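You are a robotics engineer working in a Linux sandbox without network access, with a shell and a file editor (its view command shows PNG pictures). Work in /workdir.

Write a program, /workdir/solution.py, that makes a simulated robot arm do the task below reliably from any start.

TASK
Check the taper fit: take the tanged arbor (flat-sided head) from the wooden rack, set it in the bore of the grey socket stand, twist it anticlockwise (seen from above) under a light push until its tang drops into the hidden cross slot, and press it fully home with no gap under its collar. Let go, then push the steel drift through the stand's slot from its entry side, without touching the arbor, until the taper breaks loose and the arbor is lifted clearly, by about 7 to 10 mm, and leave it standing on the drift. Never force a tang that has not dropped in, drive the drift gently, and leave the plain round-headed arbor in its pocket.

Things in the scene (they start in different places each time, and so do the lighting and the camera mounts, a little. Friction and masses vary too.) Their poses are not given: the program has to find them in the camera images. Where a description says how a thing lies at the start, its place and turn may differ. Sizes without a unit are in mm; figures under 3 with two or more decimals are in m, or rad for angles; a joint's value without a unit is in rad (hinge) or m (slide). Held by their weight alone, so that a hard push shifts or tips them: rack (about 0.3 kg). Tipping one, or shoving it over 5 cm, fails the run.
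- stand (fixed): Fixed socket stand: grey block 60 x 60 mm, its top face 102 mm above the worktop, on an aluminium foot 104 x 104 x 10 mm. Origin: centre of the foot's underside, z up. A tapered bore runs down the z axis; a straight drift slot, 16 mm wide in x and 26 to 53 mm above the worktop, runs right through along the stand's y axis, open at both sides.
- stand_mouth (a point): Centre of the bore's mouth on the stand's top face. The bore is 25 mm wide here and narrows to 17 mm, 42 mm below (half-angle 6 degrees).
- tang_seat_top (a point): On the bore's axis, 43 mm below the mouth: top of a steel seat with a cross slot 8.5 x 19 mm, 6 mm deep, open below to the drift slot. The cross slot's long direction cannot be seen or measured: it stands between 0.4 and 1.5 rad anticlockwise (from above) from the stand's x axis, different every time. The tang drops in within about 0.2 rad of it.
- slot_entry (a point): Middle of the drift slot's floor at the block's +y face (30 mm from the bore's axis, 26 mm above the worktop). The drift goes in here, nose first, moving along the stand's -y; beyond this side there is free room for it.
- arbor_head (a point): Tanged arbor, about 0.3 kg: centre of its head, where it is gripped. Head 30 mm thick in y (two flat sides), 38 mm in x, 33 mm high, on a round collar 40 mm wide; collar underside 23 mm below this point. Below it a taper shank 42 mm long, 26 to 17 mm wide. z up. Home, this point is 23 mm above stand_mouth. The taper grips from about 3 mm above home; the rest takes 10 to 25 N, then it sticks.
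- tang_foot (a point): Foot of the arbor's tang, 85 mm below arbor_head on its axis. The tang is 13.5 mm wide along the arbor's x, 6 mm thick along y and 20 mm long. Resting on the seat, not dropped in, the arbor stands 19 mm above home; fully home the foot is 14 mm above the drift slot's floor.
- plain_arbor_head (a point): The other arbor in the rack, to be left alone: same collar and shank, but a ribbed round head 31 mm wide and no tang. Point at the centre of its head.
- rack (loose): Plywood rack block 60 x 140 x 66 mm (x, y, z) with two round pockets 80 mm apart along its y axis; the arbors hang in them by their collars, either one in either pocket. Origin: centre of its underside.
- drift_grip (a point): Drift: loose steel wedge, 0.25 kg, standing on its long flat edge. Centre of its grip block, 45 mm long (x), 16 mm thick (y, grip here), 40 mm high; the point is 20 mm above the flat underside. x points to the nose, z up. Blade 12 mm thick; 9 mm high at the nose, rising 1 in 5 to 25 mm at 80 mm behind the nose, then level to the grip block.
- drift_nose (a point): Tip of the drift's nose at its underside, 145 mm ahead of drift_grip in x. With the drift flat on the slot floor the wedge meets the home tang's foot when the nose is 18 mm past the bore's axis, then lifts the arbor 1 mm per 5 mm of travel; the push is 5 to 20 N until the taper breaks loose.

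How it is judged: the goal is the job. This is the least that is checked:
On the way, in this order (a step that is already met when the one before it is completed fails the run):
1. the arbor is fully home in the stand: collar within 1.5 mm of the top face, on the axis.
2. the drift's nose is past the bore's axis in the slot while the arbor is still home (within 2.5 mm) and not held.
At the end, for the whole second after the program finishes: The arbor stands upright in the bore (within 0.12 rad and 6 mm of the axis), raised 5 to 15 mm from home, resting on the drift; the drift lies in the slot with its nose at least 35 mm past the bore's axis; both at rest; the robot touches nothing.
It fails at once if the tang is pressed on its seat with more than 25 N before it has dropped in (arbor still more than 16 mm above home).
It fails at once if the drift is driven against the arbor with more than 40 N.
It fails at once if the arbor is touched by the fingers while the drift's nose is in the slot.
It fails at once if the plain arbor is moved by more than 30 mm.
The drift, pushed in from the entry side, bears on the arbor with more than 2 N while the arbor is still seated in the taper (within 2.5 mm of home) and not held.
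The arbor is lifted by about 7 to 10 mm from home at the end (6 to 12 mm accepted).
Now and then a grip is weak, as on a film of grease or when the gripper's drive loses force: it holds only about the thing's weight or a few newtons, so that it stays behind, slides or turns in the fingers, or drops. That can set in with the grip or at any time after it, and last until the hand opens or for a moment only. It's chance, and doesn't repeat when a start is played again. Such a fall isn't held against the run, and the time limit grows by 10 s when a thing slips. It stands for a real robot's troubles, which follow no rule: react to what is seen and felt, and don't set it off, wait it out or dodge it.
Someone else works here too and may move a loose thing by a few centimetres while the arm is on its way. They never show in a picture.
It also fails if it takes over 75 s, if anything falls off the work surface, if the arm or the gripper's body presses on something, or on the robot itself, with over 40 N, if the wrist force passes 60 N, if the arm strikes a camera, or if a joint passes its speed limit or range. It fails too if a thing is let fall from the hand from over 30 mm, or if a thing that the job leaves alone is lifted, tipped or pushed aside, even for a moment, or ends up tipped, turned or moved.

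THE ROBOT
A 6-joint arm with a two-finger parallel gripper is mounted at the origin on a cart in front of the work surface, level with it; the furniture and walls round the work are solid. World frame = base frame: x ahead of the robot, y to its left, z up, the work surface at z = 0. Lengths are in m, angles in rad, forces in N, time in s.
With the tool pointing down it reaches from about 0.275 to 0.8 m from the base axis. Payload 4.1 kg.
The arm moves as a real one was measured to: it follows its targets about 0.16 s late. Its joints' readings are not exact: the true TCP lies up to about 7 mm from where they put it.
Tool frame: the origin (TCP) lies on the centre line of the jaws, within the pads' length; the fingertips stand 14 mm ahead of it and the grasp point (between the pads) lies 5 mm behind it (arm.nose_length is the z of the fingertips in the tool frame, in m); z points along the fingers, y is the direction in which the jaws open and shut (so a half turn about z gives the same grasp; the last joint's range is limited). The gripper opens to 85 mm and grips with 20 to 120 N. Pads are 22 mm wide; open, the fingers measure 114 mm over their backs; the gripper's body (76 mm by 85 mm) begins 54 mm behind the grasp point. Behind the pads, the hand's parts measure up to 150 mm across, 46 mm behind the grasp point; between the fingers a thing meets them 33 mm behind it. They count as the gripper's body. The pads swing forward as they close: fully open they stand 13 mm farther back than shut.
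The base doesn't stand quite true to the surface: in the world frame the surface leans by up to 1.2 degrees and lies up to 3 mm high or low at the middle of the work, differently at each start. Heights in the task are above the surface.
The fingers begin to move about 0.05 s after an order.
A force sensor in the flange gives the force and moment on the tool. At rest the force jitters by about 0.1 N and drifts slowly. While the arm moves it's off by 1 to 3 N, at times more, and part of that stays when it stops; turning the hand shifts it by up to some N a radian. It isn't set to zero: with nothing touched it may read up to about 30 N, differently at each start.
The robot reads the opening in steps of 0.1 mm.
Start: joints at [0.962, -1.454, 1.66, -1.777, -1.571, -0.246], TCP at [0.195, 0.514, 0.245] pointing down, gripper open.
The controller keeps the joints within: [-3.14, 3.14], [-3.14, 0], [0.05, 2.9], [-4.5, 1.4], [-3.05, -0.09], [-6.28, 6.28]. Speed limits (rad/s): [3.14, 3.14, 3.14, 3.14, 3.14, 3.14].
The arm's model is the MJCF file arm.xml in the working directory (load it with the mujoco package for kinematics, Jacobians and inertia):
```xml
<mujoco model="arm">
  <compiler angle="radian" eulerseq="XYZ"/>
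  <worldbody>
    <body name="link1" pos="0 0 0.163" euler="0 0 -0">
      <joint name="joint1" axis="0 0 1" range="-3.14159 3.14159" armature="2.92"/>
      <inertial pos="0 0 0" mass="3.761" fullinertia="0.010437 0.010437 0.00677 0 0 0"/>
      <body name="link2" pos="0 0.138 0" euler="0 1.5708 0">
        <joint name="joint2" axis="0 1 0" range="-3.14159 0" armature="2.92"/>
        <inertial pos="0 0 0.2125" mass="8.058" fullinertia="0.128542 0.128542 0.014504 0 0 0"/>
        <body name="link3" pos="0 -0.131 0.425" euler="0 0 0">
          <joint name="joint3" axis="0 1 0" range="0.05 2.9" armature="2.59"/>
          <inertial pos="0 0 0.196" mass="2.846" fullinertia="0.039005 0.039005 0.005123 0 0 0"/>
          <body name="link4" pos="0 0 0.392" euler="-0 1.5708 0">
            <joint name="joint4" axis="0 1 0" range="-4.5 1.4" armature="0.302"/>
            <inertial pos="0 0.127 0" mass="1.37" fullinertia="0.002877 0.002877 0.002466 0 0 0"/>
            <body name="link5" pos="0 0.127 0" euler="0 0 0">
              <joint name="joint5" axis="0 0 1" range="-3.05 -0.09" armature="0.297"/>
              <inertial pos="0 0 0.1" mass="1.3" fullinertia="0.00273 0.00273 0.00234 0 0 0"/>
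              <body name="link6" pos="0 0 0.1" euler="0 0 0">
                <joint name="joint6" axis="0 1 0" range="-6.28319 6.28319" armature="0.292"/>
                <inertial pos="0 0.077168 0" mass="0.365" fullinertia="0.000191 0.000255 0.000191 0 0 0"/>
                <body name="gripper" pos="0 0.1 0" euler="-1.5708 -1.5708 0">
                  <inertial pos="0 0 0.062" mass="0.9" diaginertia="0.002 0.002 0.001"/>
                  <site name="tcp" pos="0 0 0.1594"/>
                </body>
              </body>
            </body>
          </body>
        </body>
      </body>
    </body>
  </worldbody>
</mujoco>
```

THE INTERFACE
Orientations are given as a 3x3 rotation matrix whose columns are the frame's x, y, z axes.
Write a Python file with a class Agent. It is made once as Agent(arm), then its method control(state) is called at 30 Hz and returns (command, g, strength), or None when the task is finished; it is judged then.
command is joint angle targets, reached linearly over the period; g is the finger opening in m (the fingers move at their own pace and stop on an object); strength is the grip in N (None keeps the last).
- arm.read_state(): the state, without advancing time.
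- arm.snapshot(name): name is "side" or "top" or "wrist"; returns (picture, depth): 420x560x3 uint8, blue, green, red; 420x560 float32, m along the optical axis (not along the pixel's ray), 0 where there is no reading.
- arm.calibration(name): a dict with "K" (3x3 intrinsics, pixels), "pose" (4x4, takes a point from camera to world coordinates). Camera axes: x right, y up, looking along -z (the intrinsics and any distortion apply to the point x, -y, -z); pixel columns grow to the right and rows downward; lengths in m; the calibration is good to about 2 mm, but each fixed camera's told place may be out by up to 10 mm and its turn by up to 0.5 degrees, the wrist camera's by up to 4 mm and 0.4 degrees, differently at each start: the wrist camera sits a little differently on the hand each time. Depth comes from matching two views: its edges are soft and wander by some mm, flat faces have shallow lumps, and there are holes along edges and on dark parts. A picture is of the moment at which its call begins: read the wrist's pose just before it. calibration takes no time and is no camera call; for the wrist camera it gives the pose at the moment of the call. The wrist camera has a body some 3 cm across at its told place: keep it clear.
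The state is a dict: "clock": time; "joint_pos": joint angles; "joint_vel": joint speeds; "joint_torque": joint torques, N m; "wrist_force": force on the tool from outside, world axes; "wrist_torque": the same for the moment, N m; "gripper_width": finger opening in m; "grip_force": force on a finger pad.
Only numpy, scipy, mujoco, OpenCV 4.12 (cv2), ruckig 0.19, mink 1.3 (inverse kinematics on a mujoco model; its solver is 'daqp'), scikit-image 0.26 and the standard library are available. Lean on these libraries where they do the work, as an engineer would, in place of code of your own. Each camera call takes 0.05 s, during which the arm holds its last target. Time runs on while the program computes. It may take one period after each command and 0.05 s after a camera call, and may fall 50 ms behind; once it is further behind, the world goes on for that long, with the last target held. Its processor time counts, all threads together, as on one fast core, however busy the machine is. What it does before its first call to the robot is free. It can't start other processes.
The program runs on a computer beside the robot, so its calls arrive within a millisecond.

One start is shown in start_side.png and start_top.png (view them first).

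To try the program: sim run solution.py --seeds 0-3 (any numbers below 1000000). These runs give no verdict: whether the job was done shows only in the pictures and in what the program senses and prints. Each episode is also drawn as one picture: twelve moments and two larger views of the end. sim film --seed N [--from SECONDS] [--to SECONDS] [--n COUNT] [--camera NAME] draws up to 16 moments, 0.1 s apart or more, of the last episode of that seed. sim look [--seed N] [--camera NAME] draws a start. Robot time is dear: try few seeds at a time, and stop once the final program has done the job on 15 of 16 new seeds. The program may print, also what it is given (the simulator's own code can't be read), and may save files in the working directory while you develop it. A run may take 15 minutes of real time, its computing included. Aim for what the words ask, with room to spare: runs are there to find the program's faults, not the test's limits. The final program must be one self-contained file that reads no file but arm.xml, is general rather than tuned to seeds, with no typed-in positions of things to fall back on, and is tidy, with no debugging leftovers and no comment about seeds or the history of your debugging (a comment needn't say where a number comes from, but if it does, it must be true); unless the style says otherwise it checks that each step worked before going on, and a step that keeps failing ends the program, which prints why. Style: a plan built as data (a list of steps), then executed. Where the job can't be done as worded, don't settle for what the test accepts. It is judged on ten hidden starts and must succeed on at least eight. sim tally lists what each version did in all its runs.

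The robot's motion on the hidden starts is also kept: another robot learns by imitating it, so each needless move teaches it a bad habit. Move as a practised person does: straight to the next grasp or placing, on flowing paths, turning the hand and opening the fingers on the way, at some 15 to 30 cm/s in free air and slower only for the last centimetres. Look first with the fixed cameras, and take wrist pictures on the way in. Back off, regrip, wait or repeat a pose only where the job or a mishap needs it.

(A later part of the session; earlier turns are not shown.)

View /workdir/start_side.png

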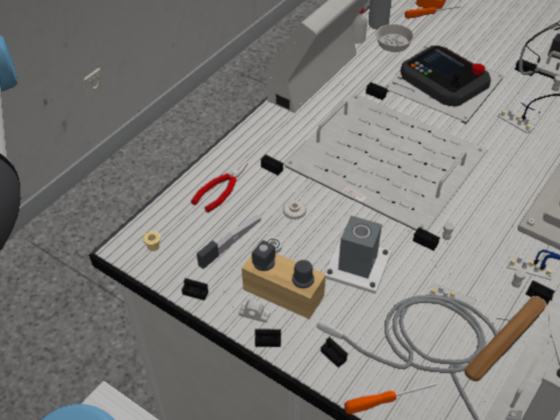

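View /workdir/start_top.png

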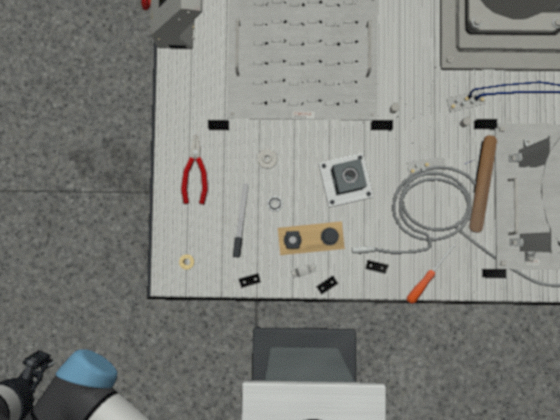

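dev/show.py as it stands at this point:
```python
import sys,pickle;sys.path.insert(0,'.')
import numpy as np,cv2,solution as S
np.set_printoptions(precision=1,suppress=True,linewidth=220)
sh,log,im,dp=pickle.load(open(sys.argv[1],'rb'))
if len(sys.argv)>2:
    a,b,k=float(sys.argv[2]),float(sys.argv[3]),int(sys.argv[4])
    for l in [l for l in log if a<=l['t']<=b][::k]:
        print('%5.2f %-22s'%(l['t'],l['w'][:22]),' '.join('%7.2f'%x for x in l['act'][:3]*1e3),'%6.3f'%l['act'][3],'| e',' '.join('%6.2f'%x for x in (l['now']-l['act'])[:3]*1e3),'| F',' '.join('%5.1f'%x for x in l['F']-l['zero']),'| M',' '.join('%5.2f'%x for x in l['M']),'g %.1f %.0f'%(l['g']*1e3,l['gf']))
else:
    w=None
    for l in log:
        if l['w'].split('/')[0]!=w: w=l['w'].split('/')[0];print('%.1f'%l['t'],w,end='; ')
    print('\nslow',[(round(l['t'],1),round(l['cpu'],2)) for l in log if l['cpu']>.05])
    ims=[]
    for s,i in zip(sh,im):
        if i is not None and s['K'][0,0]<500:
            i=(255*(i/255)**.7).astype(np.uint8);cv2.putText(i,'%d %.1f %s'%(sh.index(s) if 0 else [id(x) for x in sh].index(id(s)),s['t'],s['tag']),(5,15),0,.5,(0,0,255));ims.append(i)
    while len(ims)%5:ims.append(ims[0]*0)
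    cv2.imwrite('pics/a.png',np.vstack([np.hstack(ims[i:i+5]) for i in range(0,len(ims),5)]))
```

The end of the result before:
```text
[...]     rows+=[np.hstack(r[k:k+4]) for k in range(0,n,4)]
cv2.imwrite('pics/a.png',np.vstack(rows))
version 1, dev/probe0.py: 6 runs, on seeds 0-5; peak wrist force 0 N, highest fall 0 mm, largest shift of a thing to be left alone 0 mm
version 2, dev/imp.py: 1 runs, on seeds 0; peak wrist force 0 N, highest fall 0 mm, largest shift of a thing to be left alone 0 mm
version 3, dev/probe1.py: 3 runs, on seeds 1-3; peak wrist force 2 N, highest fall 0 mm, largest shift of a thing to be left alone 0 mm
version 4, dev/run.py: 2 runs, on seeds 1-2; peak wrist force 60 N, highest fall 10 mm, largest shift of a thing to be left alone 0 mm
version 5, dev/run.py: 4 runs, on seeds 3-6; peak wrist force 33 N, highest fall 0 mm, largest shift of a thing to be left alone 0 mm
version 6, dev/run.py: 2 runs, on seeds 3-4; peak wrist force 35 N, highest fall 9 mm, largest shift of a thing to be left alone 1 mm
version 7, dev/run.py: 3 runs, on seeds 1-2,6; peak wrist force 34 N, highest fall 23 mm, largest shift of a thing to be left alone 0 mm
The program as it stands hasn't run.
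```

```bash
cd /workdir && cat -n solution.py | sed -n 1000,1200p
```

```text
  1000	        print(f"Gap under the collar: {gap / MM:.1f} mm.")
  1001	        if gap > 1.0 * MM:
  1002	            raise Mishap("the arbor is not home", "grip the arbor")
  1003	
  1004	    def grip_drift(self):
  1005	        hand = self.hand
  1006	        hand.rebase(grasp=DRIFT_GRASP)
  1007	        hand.opening = 36 * MM
  1008	        if hand.now[2] < 0.135:
  1009	            # After a mishap: go up to where the whole drift shows.
  1010	            hand.rise_to(0.11)
  1011	            yield from self.until(lambda: hand.off_height() < 25 * MM)
  1012	        else:
  1013	            hand.travel(self.drift)
  1014	            yield from self.until(lambda: hand.off_level() < 0.2)
  1015	            hand.rise_to(0.135, 0.1)
  1016	        if not (yield from self.approach("drift", self.see_drift, 42 * MM, 0.035)):
  1017	            raise Mishap("the drift is not standing where it can be gripped")
  1018	        if not (yield from self.take(self.drift, 16 * MM, 120)):
  1019	            yield from self.let_go(36 * MM)
  1020	            raise Mishap("the jaws missed the drift's grip block", "grip the drift")
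  1021	
  1022	    def carry_drift(self):
  1023	        hand = self.hand
  1024	        if self.is_in_slot(hand.held):
  1025	            # Bring it level by turning it about the slot's lip.
  1026	            past = self.nose(hand.held).past
  1027	            level = self.in_slot(past, 3.5 * MM if past < -20 * MM else 0)
  1028	            hand.travel(level, 0.02, 0.2)
  1029	            hand.rise_to(hand.on_bench(level)[2], 0.2 * (NOSE - past - 30 * MM))
  1030	            yield from self.until(lambda: hand.off_level() + hand.off_height() < 2 * MM, 2)
  1031	            return (yield from self.keep_drift(self.look()))
  1032	
  1033	        def carry_until(done):
  1034	            yield
  1035	            yield from self.until(lambda: done() or self.grip_falters(), 4)
  1036	            view = self.look()
  1037	            yield from self.keep_drift(view)
  1038	            return view
  1039	
  1040	        before_foot = self.in_slot(-65 * MM)
  1041	        far = np.linalg.norm((before_foot - hand.held)[:2, 3]) > 35 * MM
  1042	        height = self.carrying_height(before_foot) if far else SLOT_FLOOR + 3.5 * MM
  1043	        hand.rise_to(height, 0.15)
  1044	        yield from carry_until(lambda: hand.actual[2] > height - 28 * MM + (0 if far else 15 * MM))
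  1045	        if far:
  1046	            hand.rise_to(height, 0.15)
  1047	            hand.travel(before_foot)
  1048	            yield from carry_until(lambda: hand.off_level() < (0.05 if height < 50 * MM else 0.005))
  1049	        for _ in range(4):
  1050	            entry = self.in_slot(-38 * MM, 3.5 * MM)
  1051	            hand.travel(entry, 0.15)
  1052	            hand.rise_to(hand.on_bench(entry)[2], 0.1)
  1053	            seen = self.see_stand((yield from carry_until(lambda: hand.off_level() + hand.off_height() < 3 * MM)))
  1054	            nose = self.nose(hand.bench @ poses(hand.goal))
  1055	            if seen and abs(nose.aside) < 1 * MM and abs(nose.height - 3.5 * MM) < 2 * MM:
  1056	                return
  1057	        raise Mishap("the wrist camera cannot line the drift up with the slot")
  1058	
  1059	    def drive_drift(self):
  1060	        """Slide the drift in: slowly at the slot's mouth and against the tang, briskly between."""
  1061	        hand = self.hand
  1062	        self.tare()
  1063	        #          nose past the axis, speed, height above the floor, force limit, look after it
  1064	        stages = [(-27 * MM, 0.02, 3.5 * MM, 8, False),
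  1065	                  (-3 * MM, 0.045, 0, 12, True),
  1066	                  (8 * MM, 0.045, 0, 12, False),
  1067	                  (29 * MM, 0.011, 0, 28, True),
  1068	                  (45 * MM, 0.025, 0, 28, True),
  1069	                  (self.nose_goal, 0.025, 0, 28, True)]
  1070	        for past, speed, height, limit, check in stages:
  1071	            if self.nose(hand.held).past > past and past != self.nose_goal:
  1072	                continue
  1073	            goal = self.in_slot(self.nose_goal, height)
  1074	            hand.travel(goal, speed, 0.1)
  1075	            hand.rise_to(hand.on_bench(goal)[2], 0.012)
  1076	            if past == self.nose_goal:
  1077	                reached = lambda: hand.off_level() < 1.5 * MM
  1078	            else:
  1079	                reached = lambda: self.nose(hand.bench @ poses(hand.now)).past > past
  1080	            yield
  1081	            if not (yield from self.until(reached, 4, limit)):
  1082	                yield from self.ease_drift_back()
  1083	                raise Mishap("the drift met more resistance than it should", "carry it to the slot")
  1084	            if check:
  1085	                view = self.look()
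  1086	                self.see_stand(view)
  1087	                yield from self.keep_drift(view)
  1088	        if abs(self.nose(hand.held).past - self.nose_goal) > 4 * MM:
  1089	            raise Mishap("the drift stopped short", "drive the drift")
  1090	
  1091	    def ease_drift_back(self):
  1092	        hand = self.hand
  1093	        past = self.nose(hand.held).past
  1094	        hand.travel(hand.held @ pose(x=-12 * MM if past < -15 * MM else -5 * MM), 0.04)
  1095	        yield from self.until(lambda: hand.off_level() < 1.5 * MM, 2)
  1096	        view = self.look()
  1097	        self.see_stand(view)
  1098	        yield from self.keep_drift(view)
  1099	
  1100	    def release_drift(self):
  1101	        """Let go, and check on the way up how far the arbor has been lifted."""
  1102	        hand = self.hand
  1103	        self.drift = self.in_slot(self.nose(hand.held).past)
  1104	        yield from self.let_go(36 * MM)
  1105	        hand.rise_to(0.11)
  1106	        yield from self.until(lambda: hand.off_height() < 5 * MM)
  1107	        seen = self.see_arbor_in_bore(self.look())
  1108	        if seen is None:
  1109	            raise Mishap("the arbor does not show in the bore", "let go of the drift")
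  1110	        lift = self.in_stand(seen)[2] - HEAD_HOME
  1111	        print(f"The arbor stands {lift / MM:.1f} mm above home.")
  1112	        if not 7 * MM < lift < 10 * MM:
  1113	            self.nose_goal += np.clip(WEDGE * (LIFT - lift), -10 * MM, 10 * MM)
  1114	            raise Mishap("the arbor is not lifted by 7 to 10 mm", "grip the drift")
  1115	
  1116	
  1117	Nose = namedtuple("Nose", "aside past height")
  1118	Step = namedtuple("Step", "name action tries")
  1119	
  1120	PLAN = [
  1121	    Step("survey", Agent.survey, 3),
  1122	    Step("grip the arbor", Agent.grip_arbor, 3),
  1123	    Step("carry it to the stand", Agent.carry_arbor, 4),
  1124	    Step("set it on the seat", Agent.set_on_seat, 3),
  1125	    Step("twist until the tang drops", Agent.twist, 3),
  1126	    Step("press it home", Agent.press_home, 3),
  1127	    Step("let go of the arbor", Agent.release_arbor, 3),
  1128	    Step("grip the drift", Agent.grip_drift, 3),
  1129	    Step("carry it to the slot", Agent.carry_drift, 4),
  1130	    Step("drive the drift", Agent.drive_drift, 4),
  1131	    Step("let go of the drift", Agent.release_drift, 3),
  1132	]
```

```bash
cd /workdir && python dev/mk.py "{'14949':[['carry_drift',0.9,0.12,0.0166]],'55432':[['carry_drift',1.5,None,0.01597]]}" && time sim run dev/run.py --seeds 1,6,7 2>&1 | tail -50
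```

```text
seed 1: ran (30.12 s, 0.05 s of it while the program computed)
  peaks (forces smoothed over 0.04 s; joint_speed as a share of its limit): {'wrist_N': 35.62, 'joint_speed': 0.54}
  printed:
    Gap under the collar: 0.1 mm.
       [fault carry_drift 16.9..17.1]
    17.5 s, 'carry it to the slot': the drift slipped out of the jaws; back to 'grip the drift'.
    The arbor stands 9.2 mm above home.
    log /workdir/data/r_14949.pkl end 28.7
seed 6: ran (31.43 s, 0.07 s of it while the program computed)
  peaks (forces smoothed over 0.04 s; joint_speed as a share of its limit): {'wrist_N': 36.48, 'joint_speed': 0.66}
  printed:
    Gap under the collar: 0.4 mm.
       [fault carry_drift 19.9..21.5]
    22.7 s, 'carry it to the slot': the drift slipped and was gripped afresh; back to 'carry it to the slot'.
    The arbor stands 9.2 mm above home.
    log /workdir/data/r_55432.pkl end 30.0
seed 7: ran (27.05 s, 0.07 s of it while the program computed)
  peaks (forces smoothed over 0.04 s; joint_speed as a share of its limit): {'wrist_N': 36.12, 'joint_speed': 0.57}
  printed:
    Gap under the collar: 0.4 mm.
    The arbor stands 8.9 mm above home.
    log /workdir/data/r_31611.pkl end 25.6
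seed 1 drawn, picture: /workdir/pics/film_24_1.png
seed 6 drawn, picture: /workdir/pics/film_24_6.png
seed 7 drawn, picture: /workdir/pics/film_24_7.png
3 run

real	1m22.553s
user	0m0.026s
sys	0m0.018s
```

View /workdir/pics/film_24_7.png

```bash
cd /workdir && python dev/show.py data/r_31611.pkl && python dev/show.py data/r_31611.pkl 0 26 5; sim tally | tail -2
```

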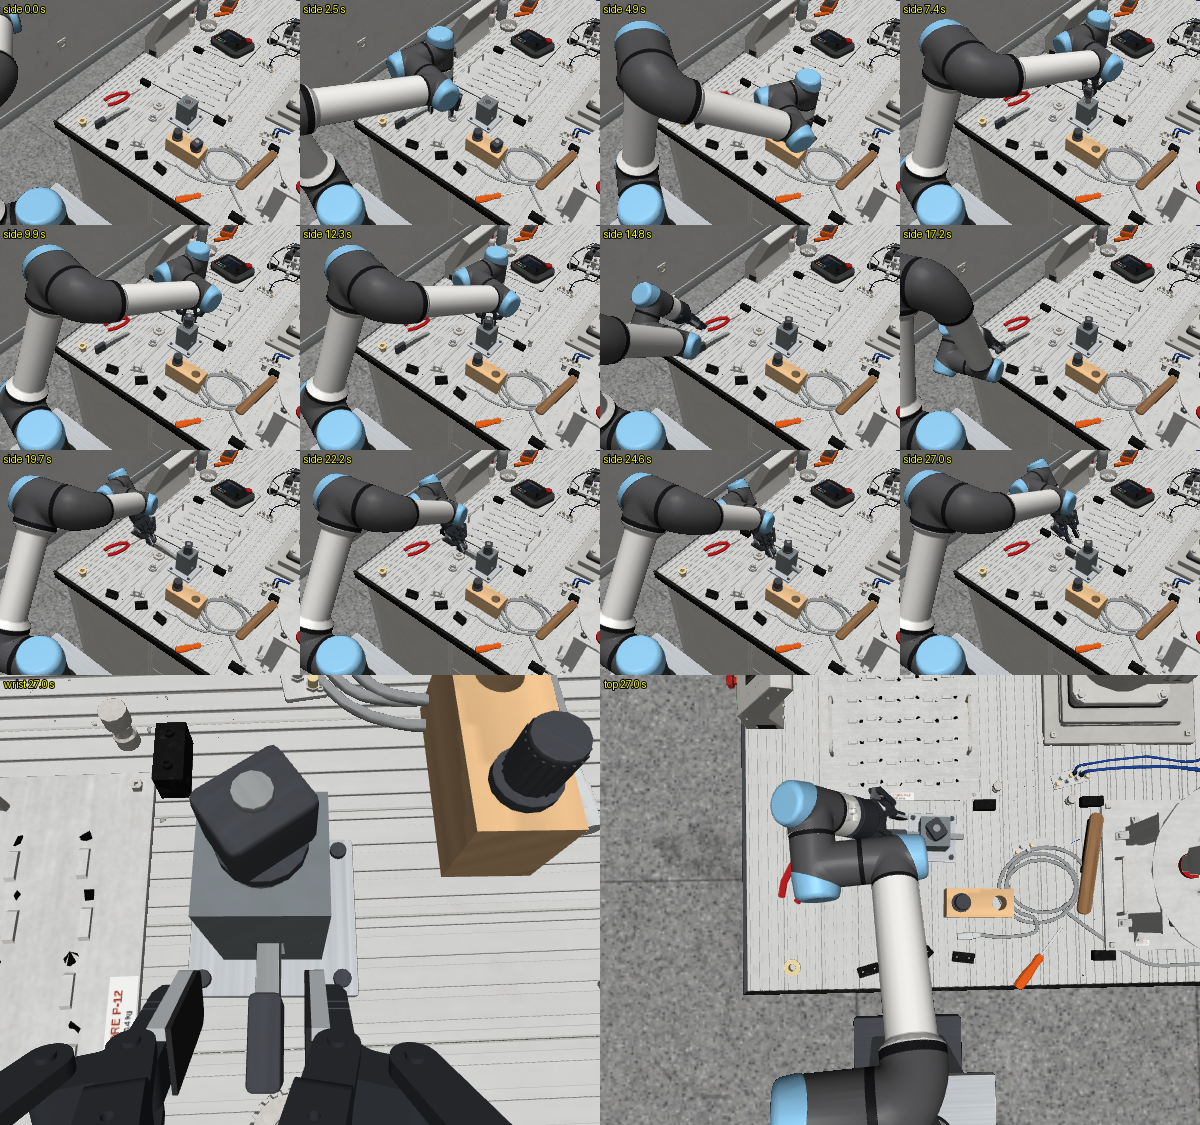

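```text
0.0 survey; 0.1 grip_arbor; 4.6 carry_arbor; 6.7 set_on_seat; 8.4 twist; 9.9 press_home; 12.3 release_arbor; 13.0 grip_drift; 17.1 carry_drift; 19.4 drive_drift; 24.6 release_drift; 25.6 ; 
slow [(0.0, 0.13)]
 0.00 survey                  199.00  517.82  241.42  1.208 | e   0.00   0.00   0.00 | F   3.2 -10.4   1.1 | M -0.22 -0.07  0.00 g 85.4 0
 0.27 grip_arbor/approach/un  199.08  517.72  241.33  1.208 | e   1.95  -4.21  -3.76 | F   2.8 -10.0   1.5 | M -0.21 -0.06  0.01 g 75.1 0
 0.43 grip_arbor/approach/un  201.60  512.46  237.33  1.199 | e  10.67 -22.75  -9.69 | F   2.9 -10.5   0.7 | M -0.13 -0.03 -0.01 g 58.0 0
 0.60 grip_arbor/approach/un  212.37  490.12  228.41  1.162 | e  18.95 -40.74 -10.78 | F   1.7  -9.6   0.1 | M -0.12 -0.01  0.01 g 58.0 0
 0.77 grip_arbor/approach/un  230.45  452.65  218.69  1.099 | e  20.79 -45.47 -11.06 | F   3.8 -11.0   1.4 | M -0.20 -0.06 -0.02 g 58.0 0
 0.93 grip_arbor/approach/un  250.23  411.04  208.78  1.030 | e  20.93 -46.07  -9.28 | F   2.7 -11.4   1.7 | M -0.23 -0.06 -0.02 g 58.0 0
 1.10 grip_arbor/approach/un  270.08  368.86  201.17  0.959 | e  21.00 -46.08  -2.17 | F   3.7 -10.3   0.5 | M -0.24 -0.06 -0.04 g 58.0 0
 1.27 grip_arbor/approach/un  290.01  326.72  199.41  0.889 | e  20.98 -46.15  -0.41 | F   3.6 -10.7   1.3 | M -0.24 -0.06 -0.03 g 58.0 0
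 1.43 grip_arbor/approach/un  309.94  284.59  199.16  0.818 | e  20.98 -46.21  -0.16 | F   4.0 -11.7   1.3 | M -0.23 -0.07 -0.05 g 58.0 0
 1.60 grip_arbor/approach/un  329.84  242.46  199.08  0.748 | e  21.00 -46.29  -0.08 | F   2.2 -13.1   0.9 | M -0.28 -0.05 -0.05 g 58.0 0
 1.77 grip_arbor/approach/un  349.78  200.36  199.09  0.677 | e  20.98 -46.39  -0.09 | F   4.4 -13.0   1.8 | M -0.26 -0.08 -0.07 g 58.0 0
 1.93 grip_arbor/approach/un  369.63  158.24  199.03  0.607 | e  21.06 -46.47  -0.03 | F   4.6  -9.6  -0.6 | M -0.27 -0.08 -0.08 g 58.0 0
 2.10 grip_arbor/approach/un  389.51  116.11  199.03  0.536 | e  21.09 -46.54  -0.03 | F   2.5 -11.8   0.6 | M -0.28 -0.05 -0.08 g 58.0 0
 2.27 grip_arbor/approach/un  409.39   73.96  199.06  0.465 | e  21.13 -46.59  -0.06 | F   1.4 -11.2   1.3 | M -0.28 -0.06 -0.10 g 58.0 0
 2.43 grip_arbor/approach/un  429.27   31.78  199.11  0.395 | e  21.17 -46.61  -0.11 | F   2.6 -11.1   1.1 | M -0.29 -0.05 -0.11 g 58.0 0
 2.60 grip_arbor/approach/un  449.15  -10.42  199.16  0.324 | e  21.21 -46.61  -0.16 | F   2.9 -12.8   1.4 | M -0.30 -0.04 -0.13 g 58.0 0
 2.77 grip_arbor/approach/un  469.04  -52.65  199.22  0.254 | e  21.25 -46.59  -0.22 | F   4.5 -12.6   1.0 | M -0.28 -0.06 -0.13 g 58.0 0
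 2.98 grip_arbor/approach/un  492.46 -107.00  201.39  0.164 | e  14.78 -32.86  -0.48 | F   3.2 -14.9   2.4 | M -0.56 -0.19 -0.15 g 58.0 0
 3.15 grip_arbor/approach/un  505.76 -136.75  200.52  0.109 | e   7.86 -25.99  -9.96 | F   4.2 -13.6   1.2 | M -0.34 -0.09 -0.14 g 58.0 0
 3.32 grip_arbor/approach/un  512.60 -159.06  190.65  0.008 | e   1.46  -8.71 -19.89 | F   2.9 -13.6   1.5 | M -0.41 -0.12 -0.15 g 58.0 0
 3.48 grip_arbor/approach/un  514.09 -166.85  172.31 -0.117 | e   0.40  -3.28 -21.55 | F   2.5 -13.3   0.8 | M -0.34 -0.12 -0.17 g 58.0 0
 3.70 grip_arbor/take/until   514.44 -169.85  150.35 -0.189 | e   0.35  -0.47 -19.61 | F  -0.4  -0.5  -1.1 | M -0.34 -0.05 -0.19 g 58.0 0
 3.87 grip_arbor/take/until   514.89 -170.28  132.33 -0.183 | e   0.19   0.06 -21.59 | F  -0.7   0.9  -0.4 | M -0.32 -0.06 -0.17 g 58.0 0
 4.03 grip_arbor/take/until   515.14 -170.31  112.58 -0.174 | e  -0.07   0.08 -19.54 | F   0.9   1.1  -1.2 | M -0.30 -0.05 -0.15 g 58.0 0
 4.20 grip_arbor/take/until   515.01 -170.20   95.77 -0.173 | e   0.06  -0.02  -6.40 | F  -0.6  -0.8  -0.9 | M -0.32 -0.05 -0.19 g 58.0 0
 4.37 grip_arbor/take/until   515.01 -170.19   90.19 -0.173 | e   0.06  -0.03  -0.82 | F   0.2   0.2  -0.5 | M -0.32 -0.06 -0.17 g 56.6 0
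 4.53 grip_arbor/take/until   515.06 -170.22   89.46 -0.173 | e   0.01  -0.01  -0.09 | F  -0.3   0.5  -0.5 | M -0.31 -0.07 -0.17 g 32.2 0
 4.70 carry_arbor/until       515.29 -170.33   89.75 -0.173 | e  -0.21   0.11   0.55 | F  -0.9   0.8   4.8 | M -0.12  0.09 -0.16 g 28.8 98
 4.87 carry_arbor/until       514.83 -170.09   90.89 -0.173 | e   0.25  -0.14  14.41 | F  -0.6   1.1  -4.5 | M -0.31 -0.05 -0.17 g 28.7 98
 5.03 carry_arbor/until       514.79 -170.08  105.18 -0.173 | e   0.28  -0.15  33.56 | F  -0.3   0.3  -4.9 | M -0.34 -0.06 -0.17 g 28.7 98
 5.20 carry_arbor/until       515.13 -170.28  135.79 -0.173 | e  -0.06   0.05  38.88 | F  -0.5   0.0  -4.4 | M -0.32 -0.04 -0.17 g 28.7 98
 5.42 carry_arbor/until       515.89 -170.61  175.58 -0.173 | e   0.71   1.00  21.65 | F   0.3   0.9  -4.4 | M -0.32 -0.05 -0.16 g 28.7 98
 5.58 carry_arbor/until       517.56 -168.88  193.87 -0.170 | e  14.03  13.30   7.13 | F  -1.4  -0.1  -4.0 | M -0.43  0.08 -0.16 g 28.7 98
 5.75 carry_arbor/until       531.96 -155.53  199.91 -0.146 | e  31.58  29.83   1.09 | F  -1.9  -0.3  -3.0 | M -0.45  0.09 -0.16 g 28.7 98
 5.92 carry_arbor/until       561.18 -128.51  200.81 -0.098 | e  36.43  34.69   0.19 | F  -1.6   0.5  -4.3 | M -0.33 -0.01 -0.16 g 28.7 98
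 6.08 carry_arbor/until       594.66  -97.31  200.91 -0.042 | e  36.85  35.20   0.09 | F  -0.1  -0.7  -4.3 | M -0.32 -0.06 -0.16 g 28.7 98
 6.30 carry_arbor/until       635.00  -59.48  199.20  0.025 | e  20.88  19.73   0.25 | F  -1.2   0.8  -3.1 | M -0.21 -0.10 -0.15 g 28.7 98
 6.47 carry_arbor/until       652.87  -42.68  199.11  0.050 | e   8.82   5.49   0.34 | F   0.8   1.6  -3.4 | M -0.17 -0.17 -0.15 g 28.7 98
 6.68 set_on_seat/until       661.38  -38.29  198.97  0.051 | e   1.35  -0.73   0.80 | F  -0.1   0.5   0.1 | M -0.28 -0.11 -0.16 g 28.7 98
 6.85 set_on_seat/until       662.33  -38.85  199.11  0.049 | e  -0.20   0.01  -4.92 | F  -0.5  -0.1  -0.2 | M -0.31 -0.07 -0.15 g 28.7 98
 7.02 set_on_seat/until       662.14  -38.82  193.68  0.049 | e   0.00  -0.02 -12.72 | F  -1.1   0.2   0.4 | M -0.29 -0.05 -0.16 g 28.7 98
 7.18 set_on_seat/until       662.06  -38.81  181.67  0.049 | e   0.08  -0.03 -14.04 | F  -0.8  -0.0   0.1 | M -0.29 -0.06 -0.15 g 28.7 98
 7.35 set_on_seat/until       662.03  -38.81  168.48  0.049 | e   0.10  -0.03 -13.92 | F   0.1   0.7  -0.5 | M -0.31 -0.10 -0.15 g 28.7 98
 7.57 set_on_seat/until       661.84  -38.83  153.37  0.049 | e   0.41   0.07  -3.40 | F  -0.9  -0.4  -0.2 | M -0.31 -0.06 -0.17 g 28.7 98
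 7.73 set_on_seat/until       662.02  -38.74  150.11  0.051 | e   0.29   0.00  -2.14 | F  -0.5   0.5   0.1 | M -0.28 -0.09 -0.16 g 28.7 98
 7.90 set_on_seat/until       662.15  -38.69  147.71  0.051 | e   0.15  -0.04  -2.21 | F  -1.0   0.2  -0.4 | M -0.31 -0.08 -0.15 g 28.7 98
 8.12 set_on_seat             662.32  -38.71  145.33  0.051 | e   0.16  -0.02  -0.45 | F  -1.1   0.0  -0.7 | M -0.30 -0.06 -0.16 g 28.7 98
 8.28 set_on_seat             662.31  -38.69  144.58  0.051 | e   0.16  -0.04  -0.53 | F  -0.7  -0.6  -0.7 | M -0.31 -0.06 -0.15 g 28.7 98
 8.45 twist                   662.46  -38.72  144.15  0.050 | e   0.01  -0.02  -0.57 | F  -1.6  -0.4   5.2 | M -0.21  0.25 -0.16 g 28.7 98
 8.62 twist                   662.58  -38.75  144.03  0.052 | e  -0.10   0.01  -0.46 | F  -2.0  -0.4   7.3 | M -0.22  0.31 -0.16 g 28.7 98
 8.78 twist                   662.66  -38.80  144.03  0.087 | e  -0.18   0.06  -0.46 | F  -1.1  -0.8   6.9 | M -0.33 -0.03 -0.15 g 28.7 99
 8.95 twist                   662.67  -38.83  143.99  0.161 | e  -0.20   0.09  -0.45 | F  -0.7  -0.0   6.6 | M -0.33 -0.07 -0.14 g 28.7 99
 9.12 twist                   662.66  -38.81  143.92  0.243 | e  -0.18   0.07  -0.41 | F  -0.7   0.2   5.1 | M -0.34 -0.08 -0.13 g 28.7 99
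 9.28 twist                   662.61  -38.79  143.80  0.326 | e  -0.14   0.05  -0.36 | F  -0.6  -0.1   4.5 | M -0.33 -0.09 -0.13 g 28.7 99
 9.45 twist                   662.46  -38.77  143.39  0.409 | e   0.02   0.04  -0.32 | F  -1.0   0.1   0.2 | M -0.51 -0.31 -0.10 g 28.7 98
 9.62 twist                   662.39  -38.80  142.81  0.470 | e   0.08   0.07  -0.56 | F   0.1   1.3   0.3 | M -0.48 -0.27 -0.10 g 28.7 98
 9.78 twist                   662.39  -38.80  142.03  0.482 | e   0.09   0.06  -0.62 | F  -0.2   0.4  -0.2 | M -0.53 -0.27 -0.09 g 28.7 98
10.00 press_home/until        662.32  -38.94  140.86  0.483 | e   0.24   0.15  -0.35 | F   0.1   0.3   0.2 | M -0.55 -0.32 -0.11 g 28.7 98
10.17 press_home/until        662.45  -38.84  139.93  0.483 | e   0.17   0.07  -3.31 | F   0.1   0.2  -0.0 | M -0.43 -0.19 -0.11 g 28.7 98
10.33 press_home/until        662.51  -38.80  136.61  0.483 | e   0.11   0.03  -4.15 | F  -0.2   0.3  -0.6 | M -0.45 -0.21 -0.10 g 28.7 98
10.50 press_home/until        662.51  -38.79  132.54  0.483 | e   0.11   0.02  -4.09 | F  -0.1   0.7   0.0 | M -0.41 -0.21 -0.09 g 28.7 98
10.67 press_home/until        662.55  -38.76  128.91  0.483 | e   0.07  -0.01  -1.48 | F   1.3   1.2   0.5 | M -0.26 -0.50 -0.10 g 28.7 98
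10.83 press_home/until        662.67  -38.68  127.44  0.484 | e  -0.05  -0.09  -1.41 | F   1.4   1.6   2.0 | M -0.08 -0.57 -0.10 g 28.7 98
11.00 press_home/until        662.76  -38.64  126.38  0.484 | e  -0.14  -0.11  -1.65 | F  -0.7   3.1   7.3 | M  0.18  0.20 -0.09 g 28.7 99
11.17 press_home/until        662.82  -38.61  125.78  0.484 | e  -0.30  -0.08  -2.08 | F  -6.4   3.0  17.1 | M  0.44  1.63 -0.08 g 28.7 100
11.33 press_home/until        662.82  -38.60  125.41  0.484 | e  -0.65  -0.01  -2.44 | F  -9.1   2.8  24.4 | M  0.54  2.51 -0.06 g 28.7 101
11.50 press_home/until        662.75  -38.58  125.20  0.484 | e  -0.98   0.04  -2.78 | F  -8.5   2.8  28.6 | M  0.57  2.50 -0.07 g 28.7 102
11.67 press_home/until        662.65  -38.58  125.06  0.484 | e  -1.21   0.08  -3.07 | F  -7.0   2.3  31.3 | M  0.54  2.12 -0.08 g 28.8 102
11.83 press_home/until        662.57  -38.61  124.97  0.484 | e  -1.36   0.13  -3.32 | F  -5.6   2.1  33.6 | M  0.51  1.82 -0.08 g 28.8 102
12.00 press_home/until        662.51  -38.62  124.89  0.484 | e  -1.49   0.16  -3.52 | F  -5.0   2.2  35.6 | M  0.52  1.60 -0.08 g 28.8 103
12.17 press_home/until        662.47  -38.61  124.83  0.484 | e  -1.59   0.17  -3.68 | F  -4.1   1.8  37.2 | M  0.54  1.47 -0.07 g 28.8 103
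12.33 release_arbor/let_go/u  662.43  -38.60  124.79  0.484 | e   0.00   0.00   0.00 | F  -3.4   1.9  38.2 | M  0.56  1.37 -0.08 g 28.8 103
12.50 release_arbor/until     661.86  -38.51  123.72  0.484 | e   0.58  -0.10   1.10 | F  -0.8   0.6   3.1 | M -0.27 -0.04 -0.11 g 44.5 0
12.67 release_arbor/until     662.30  -38.57  124.93  0.484 | e   0.13  -0.03   7.15 | F   0.2   1.5   2.4 | M -0.25 -0.07 -0.09 g 50.0 0
12.83 release_arbor/until     662.28  -38.63  132.76  0.484 | e   0.16   0.02  24.80 | F  -0.5   1.3   1.5 | M -0.27 -0.05 -0.10 g 50.0 0
13.00 grip_drift/until        645.52  -47.51  141.10  0.480 | e  -0.11   0.07  27.27 | F   0.0   1.0   2.1 | M -0.30 -0.04 -0.10 g 50.0 0
13.22 grip_drift/until        645.31  -47.17  166.60  0.479 | e  -6.34   6.98   8.85 | F   0.0   0.1   2.0 | M -0.32 -0.10 -0.12 g 36.3 0
13.38 grip_drift/until        638.35  -39.28  174.08  0.458 | e -23.47  26.28   1.40 | F  -0.2  -1.2   2.5 | M -0.39 -0.15 -0.11 g 36.0 0
13.55 grip_drift/until        616.66  -14.56  175.41  0.396 | e -32.69  36.42   0.06 | F  -0.2  -1.1   1.5 | M -0.38  0.03 -0.14 g 36.0 0
13.72 grip_drift/until        587.28   18.85  175.80  0.314 | e -34.27  37.94  -0.33 | F  -1.8  -0.4   1.1 | M -0.35  0.22 -0.17 g 36.0 0
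13.88 grip_drift/until        556.53   53.72  175.82  0.228 | e -34.46  37.99  -0.34 | F  -2.3   0.5   1.9 | M -0.35  0.37 -0.17 g 36.0 0
14.05 grip_drift/approach/un  525.66   88.81  175.59  0.142 | e -33.60  37.83  -4.36 | F  -2.0  -1.5   2.4 | M -0.35  0.54 -0.24 g 36.0 0
14.22 grip_drift/approach/un  495.70  123.90  170.46  0.064 | e -33.39  37.65 -14.96 | F  -3.6   0.0   4.8 | M -0.26  0.63 -0.25 g 36.0 0
14.38 grip_drift/approach/un  466.05  158.73  156.06 -0.010 | e -30.40  31.64 -16.42 | F  -1.6   0.7   2.6 | M -0.17  0.79 -0.27 g 36.0 0
14.60 grip_drift/approach/un  435.21  192.07  138.49 -0.095 | e  -8.20   8.44  -3.57 | F  -3.5   1.4   1.6 | M -0.01  1.07 -0.23 g 36.0 0
14.77 grip_drift/approach/un  428.63  199.37  135.18 -0.131 | e   2.30   3.78  -4.17 | F  -2.7  -0.3   3.2 | M -0.03  1.01 -0.29 g 36.0 0
14.98 grip_drift/take/until   430.74  204.43  127.91 -0.170 | e  -0.88   3.50 -14.80 | F   0.6  -1.0   0.6 | M -0.02  0.89 -0.30 g 36.0 0
15.15 grip_drift/take/until   430.27  207.38  114.12 -0.186 | e  -0.46   0.70 -19.84 | F   0.7   0.9   0.1 | M  0.02  0.93 -0.27 g 36.0 0
15.32 grip_drift/take/until   430.01  208.06   96.03 -0.190 | e  -0.20   0.03 -18.87 | F   1.3  -0.5   1.0 | M  0.01  0.93 -0.29 g 36.0 0
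15.48 grip_drift/take/until   429.96  208.13   78.86 -0.191 | e  -0.15  -0.04 -17.08 | F   0.4   0.1   0.2 | M -0.00  0.93 -0.29 g 36.0 0
15.65 grip_drift/take/until   429.92  208.12   63.32 -0.191 | e  -0.12  -0.03 -15.21 | F  -0.0  -1.0   0.2 | M -0.01  0.92 -0.31 g 36.0 0
15.82 grip_drift/take/until   429.89  208.11   49.50 -0.191 | e  -0.09  -0.02 -13.34 | F   0.4   0.7  -0.4 | M  0.01  0.92 -0.27 g 36.0 0
15.98 grip_drift/take/until   429.88  208.11   37.41 -0.191 | e  -0.07  -0.02 -11.47 | F   0.3  -0.4   0.7 | M -0.01  0.92 -0.30 g 36.0 0
16.15 grip_drift/take/until   429.85  208.10   27.02 -0.191 | e  -0.04  -0.01  -9.58 | F   0.5   0.9   0.5 | M  0.01  0.94 -0.27 g 36.0 0
16.32 grip_drift/take/until   429.83  208.09   18.36 -0.191 | e  -0.02  -0.01  -7.71 | F   0.4  -0.1  -0.6 | M -0.00  0.93 -0.28 g 36.0 0
16.48 grip_drift/take/until   429.82  208.08   11.42 -0.191 | e  -0.01   0.00  -5.83 | F   0.9   0.1   0.7 | M -0.00  0.94 -0.28 g 36.0 0
16.65 grip_drift/take/until   429.80  208.08    6.20 -0.191 | e   0.00   0.01  -3.95 | F   0.4   0.3   0.2 | M -0.01  0.94 -0.30 g 36.0 0
16.82 grip_drift/take/until   429.81  208.09    2.75 -0.191 | e  -0.00   0.00  -2.11 | F   1.1  -0.1  -0.2 | M  0.01  0.94 -0.29 g 36.0 0
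16.98 grip_drift/take/until   429.80  208.06    0.95 -0.191 | e   0.00   0.03  -0.47 | F  -3.0   1.0   8.1 | M -0.03  0.14 -0.30 g 15.5 36
17.15 carry_drift/carry_unti  430.17  208.14    1.07 -0.191 | e  -0.36  -0.06   0.34 | F  -1.2  -1.5   7.1 | M -0.20  0.30 -0.40 g 14.6 117
17.32 carry_drift/carry_unti  429.62  208.02    2.04 -0.191 | e   0.19   0.07  13.30 | F   0.6  -0.9  -3.1 | M  0.10  1.50 -0.29 g 14.6 117
17.48 carry_drift/carry_unti  429.93  207.74   14.56 -0.191 | e   0.23   0.04  20.45 | F   0.5  -0.5  -4.1 | M  0.10  1.43 -0.28 g 14.6 117
17.70 carry_drift/carry_unti  430.33  207.80   33.34 -0.193 | e   6.00  -0.95   6.69 | F   0.2  -0.2  -3.0 | M  0.07  1.41 -0.30 g 14.6 117
17.87 carry_drift/carry_unti  437.03  206.62   38.71 -0.234 | e  23.32  -3.39   1.29 | F  -1.0   0.0  -3.3 | M  0.13  1.49 -0.31 g 14.6 117
18.03 carry_drift/carry_unti  459.66  203.08   39.09 -0.368 | e  40.45  -5.84   0.91 | F   0.1  -0.7  -1.5 | M  0.32  1.44 -0.30 g 14.6 117
18.20 carry_drift/carry_unti  497.01  197.71   38.71 -0.586 | e  45.60  -6.88   1.29 | F   0.3  -0.6  -2.3 | M  0.59  1.22 -0.30 g 14.6 117
18.37 carry_drift/carry_unti  539.02  191.81   38.57 -0.832 | e  46.10  -7.38   1.43 | F  -2.1   1.5  -3.0 | M  0.89  0.99 -0.26 g 14.6 117
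18.53 carry_drift/carry_unti  581.79  185.83   38.64 -1.081 | e  45.45  -7.75   1.36 | F  -0.0   1.7  -0.7 | M  1.07  0.68 -0.21 g 14.6 117
18.70 carry_drift/carry_unti  623.83  179.80   38.89 -1.324 | e  35.55  -6.57   1.11 | F  -0.5   2.0  -2.9 | M  1.21  0.29 -0.09 g 14.6 117
18.92 carry_drift/carry_unti  659.83  173.42   39.13 -1.538 | e  12.29  -4.50  -1.45 | F  -1.8   1.7  -1.3 | M  1.26  0.03 -0.10 g 14.6 117
19.08 carry_drift/carry_unti  670.26  168.44   37.00 -1.606 | e   2.30 -14.25  -6.58 | F   0.1   1.6  -2.3 | M  1.31 -0.11 -0.03 g 14.6 117
19.25 carry_drift/carry_unti  672.10  155.55   31.16 -1.622 | e   0.34 -11.16  -1.31 | F  -0.7   1.1  -1.9 | M  1.27 -0.09 -0.07 g 14.6 117
19.42 drive_drift             672.53  146.09   27.27 -1.625 | e   0.09  -2.09   0.12 | F  -0.7  -0.1   0.2 | M  1.20 -0.09 -0.08 g 14.6 117
19.63 drive_drift/until       672.44  143.93   27.27 -1.625 | e   0.02  -2.70   1.92 | F  -0.6   1.0  -0.3 | M  1.30 -0.06 -0.08 g 14.6 117
19.80 drive_drift/until       672.33  141.48   28.62 -1.625 | e  -0.06  -3.57   0.88 | F  -0.5   0.5  -0.3 | M  1.27 -0.07 -0.07 g 14.6 117
19.97 drive_drift/until       672.14  138.26   29.13 -1.625 | e  -0.07  -3.68   0.37 | F  -1.0   0.4   0.3 | M  1.27 -0.05 -0.09 g 14.6 117
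20.13 drive_drift             671.94  134.94   29.18 -1.625 | e  -0.09  -3.72   0.28 | F  -0.5   1.1   0.8 | M  1.25 -0.07 -0.08 g 14.6 117
20.30 drive_drift/until       671.72  131.34   28.99 -1.625 | e  -0.29  -6.74  -1.34 | F  -0.1   1.2   0.8 | M  1.29 -0.07 -0.07 g 14.6 117
20.47 drive_drift/until       671.33  125.18   27.47 -1.625 | e  -0.32  -8.07  -1.47 | F  -0.4   0.9   0.9 | M  1.25 -0.08 -0.08 g 14.6 117
20.63 drive_drift/until       670.89  117.84   26.00 -1.625 | e  -0.29  -8.22  -0.00 | F  -0.3   0.1   0.2 | M  1.27 -0.07 -0.07 g 14.6 117
20.85 drive_drift/until       670.47  109.21   25.87 -1.625 | e  -0.28  -7.05   0.13 | F   0.0   1.2   1.4 | M  1.15 -0.07 -0.07 g 14.6 117
21.02 drive_drift             670.14  102.76   25.82 -1.624 | e  -0.33  -8.05   0.18 | F  -0.6   1.5   1.0 | M  1.03 -0.05 -0.09 g 14.6 117
21.18 drive_drift/until       669.83   95.72   25.86 -1.624 | e  -0.12  -2.93   0.14 | F  -0.3   0.2   2.5 | M  0.90 -0.06 -0.08 g 14.6 117
21.35 drive_drift/until       669.68   93.23   25.90 -1.624 | e  -0.07  -0.90   0.10 | F  -0.7   0.6   2.2 | M  0.92 -0.06 -0.08 g 14.6 117
21.52 drive_drift/until       669.57   92.38   25.91 -1.624 | e  -0.06  -1.88   0.09 | F  -0.7   1.0   2.1 | M  0.88 -0.05 -0.09 g 14.6 117
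21.68 drive_drift/until       669.47   90.69   25.91 -1.624 | e  -0.07  -2.02   0.09 | F  -0.3   1.0   2.4 | M  0.89 -0.06 -0.09 g 14.6 117
21.85 drive_drift/until       669.37   88.87   25.93 -1.624 | e  -0.08  -2.04   0.07 | F   0.0   0.9   2.5 | M  0.87 -0.05 -0.08 g 14.6 117
22.02 drive_drift/until       669.27   87.04   25.94 -1.624 | e  -0.08  -2.03   0.06 | F  -0.2   1.2   2.3 | M  0.85 -0.06 -0.08 g 14.6 117
22.18 drive_drift/until       669.18   85.22   25.95 -1.624 | e  -0.09  -2.04   0.05 | F  -0.5   1.1   1.9 | M  0.88 -0.04 -0.08 g 14.6 117
22.35 drive_drift/until       669.11   83.50   25.99 -1.624 | e  -0.12  -2.16   0.01 | F  -0.3   2.7   3.6 | M  1.09 -0.04 -0.09 g 14.6 117
22.52 drive_drift/until       669.07   81.97   26.08 -1.624 | e  -0.18  -2.45  -0.08 | F  -0.2   6.1   4.8 | M  1.57 -0.00 -0.12 g 14.6 118
22.68 drive_drift/until       669.01   80.44   26.16 -1.624 | e  -0.23  -2.76  -0.16 | F  -0.2   8.0   5.3 | M  1.86  0.02 -0.15 g 14.6 118
22.85 drive_drift             668.88   78.50   26.18 -1.624 | e  -0.22  -2.62  -0.16 | F   0.1   5.7   4.2 | M  1.51 -0.06 -0.05 g 14.6 118
23.07 drive_drift/until       668.73   76.10   26.13 -1.624 | e  -0.28  -4.12  -0.13 | F  -0.4   3.9   4.3 | M  1.23 -0.03 -0.08 g 14.6 118
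23.23 drive_drift/until       668.54   72.56   26.12 -1.624 | e  -0.30  -4.74  -0.12 | F  -0.0   3.6   3.9 | M  1.06 -0.05 -0.09 g 14.6 118
23.40 drive_drift/until       668.35   68.46   26.13 -1.624 | e  -0.32  -4.79  -0.13 | F  -1.2   3.2   3.5 | M  1.03 -0.03 -0.10 g 14.6 118
23.57 drive_drift             668.21   64.30   26.07 -1.624 | e  -0.34  -4.80  -0.13 | F  -0.8   3.4   4.1 | M  1.00 -0.01 -0.09 g 14.6 118
23.78 drive_drift/until       668.00   59.85   26.13 -1.623 | e  -0.32  -4.50  -0.13 | F   0.3   3.1   4.1 | M  1.03 -0.05 -0.06 g 14.6 118
23.95 drive_drift/until       667.81   55.96   26.16 -1.623 | e  -0.33  -4.78  -0.16 | F  -0.6   3.2   3.4 | M  1.05 -0.03 -0.10 g 14.6 118
24.12 drive_drift/until       667.63   51.82   26.19 -1.623 | e  -0.35  -4.80  -0.19 | F  -0.1   3.0   5.0 | M  0.99 -0.03 -0.09 g 14.6 118
24.28 drive_drift/until       667.45   47.67   26.22 -1.623 | e  -0.37  -4.81  -0.22 | F  -0.2   3.7   5.4 | M  0.97 -0.02 -0.08 g 14.6 118
24.45 drive_drift/until       667.27   43.51   26.25 -1.623 | e  -0.39  -3.75  -0.25 | F  -1.2   2.7   5.0 | M  0.95 -0.02 -0.10 g 14.6 118
24.67 release_drift/let_go/u  667.07   40.33   26.21 -1.623 | e  -0.20  -0.57  -0.27 | F  -1.0   2.9   5.6 | M  0.92 -0.02 -0.08 g 14.6 118
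24.83 release_drift/until     666.86   39.80   25.94 -1.623 | e   0.00  -0.05   0.27 | F  -0.6   0.1   2.9 | M  0.77 -0.02 -0.08 g 34.9 0
25.00 release_drift/until     666.79   39.76   26.71 -1.623 | e   0.08   0.00  10.39 | F  -0.3   0.1   2.6 | M  0.79 -0.03 -0.09 g 36.0 0
25.17 release_drift/until     666.68   39.74   37.53 -1.623 | e   0.19   0.02  29.73 | F  -1.1   0.4   1.2 | M  0.86 -0.03 -0.09 g 36.0 0
25.33 release_drift/until     666.97   39.76   64.92 -1.623 | e  -0.10  -0.00  33.02 | F  -0.2   1.7   1.9 | M  0.79 -0.03 -0.08 g 36.0 0
25.50 release_drift/until     667.21   39.79   93.91 -1.623 | e  -0.34  -0.03  15.72 | F  -0.5   0.1   3.5 | M  0.70 -0.03 -0.10 g 36.0 0
version 8, dev/run.py: 3 runs, on seeds 1,6-7; peak wrist force 36 N, highest fall 8 mm, largest shift of a thing to be left alone 0 mm
The program as it stands hasn't run.
```

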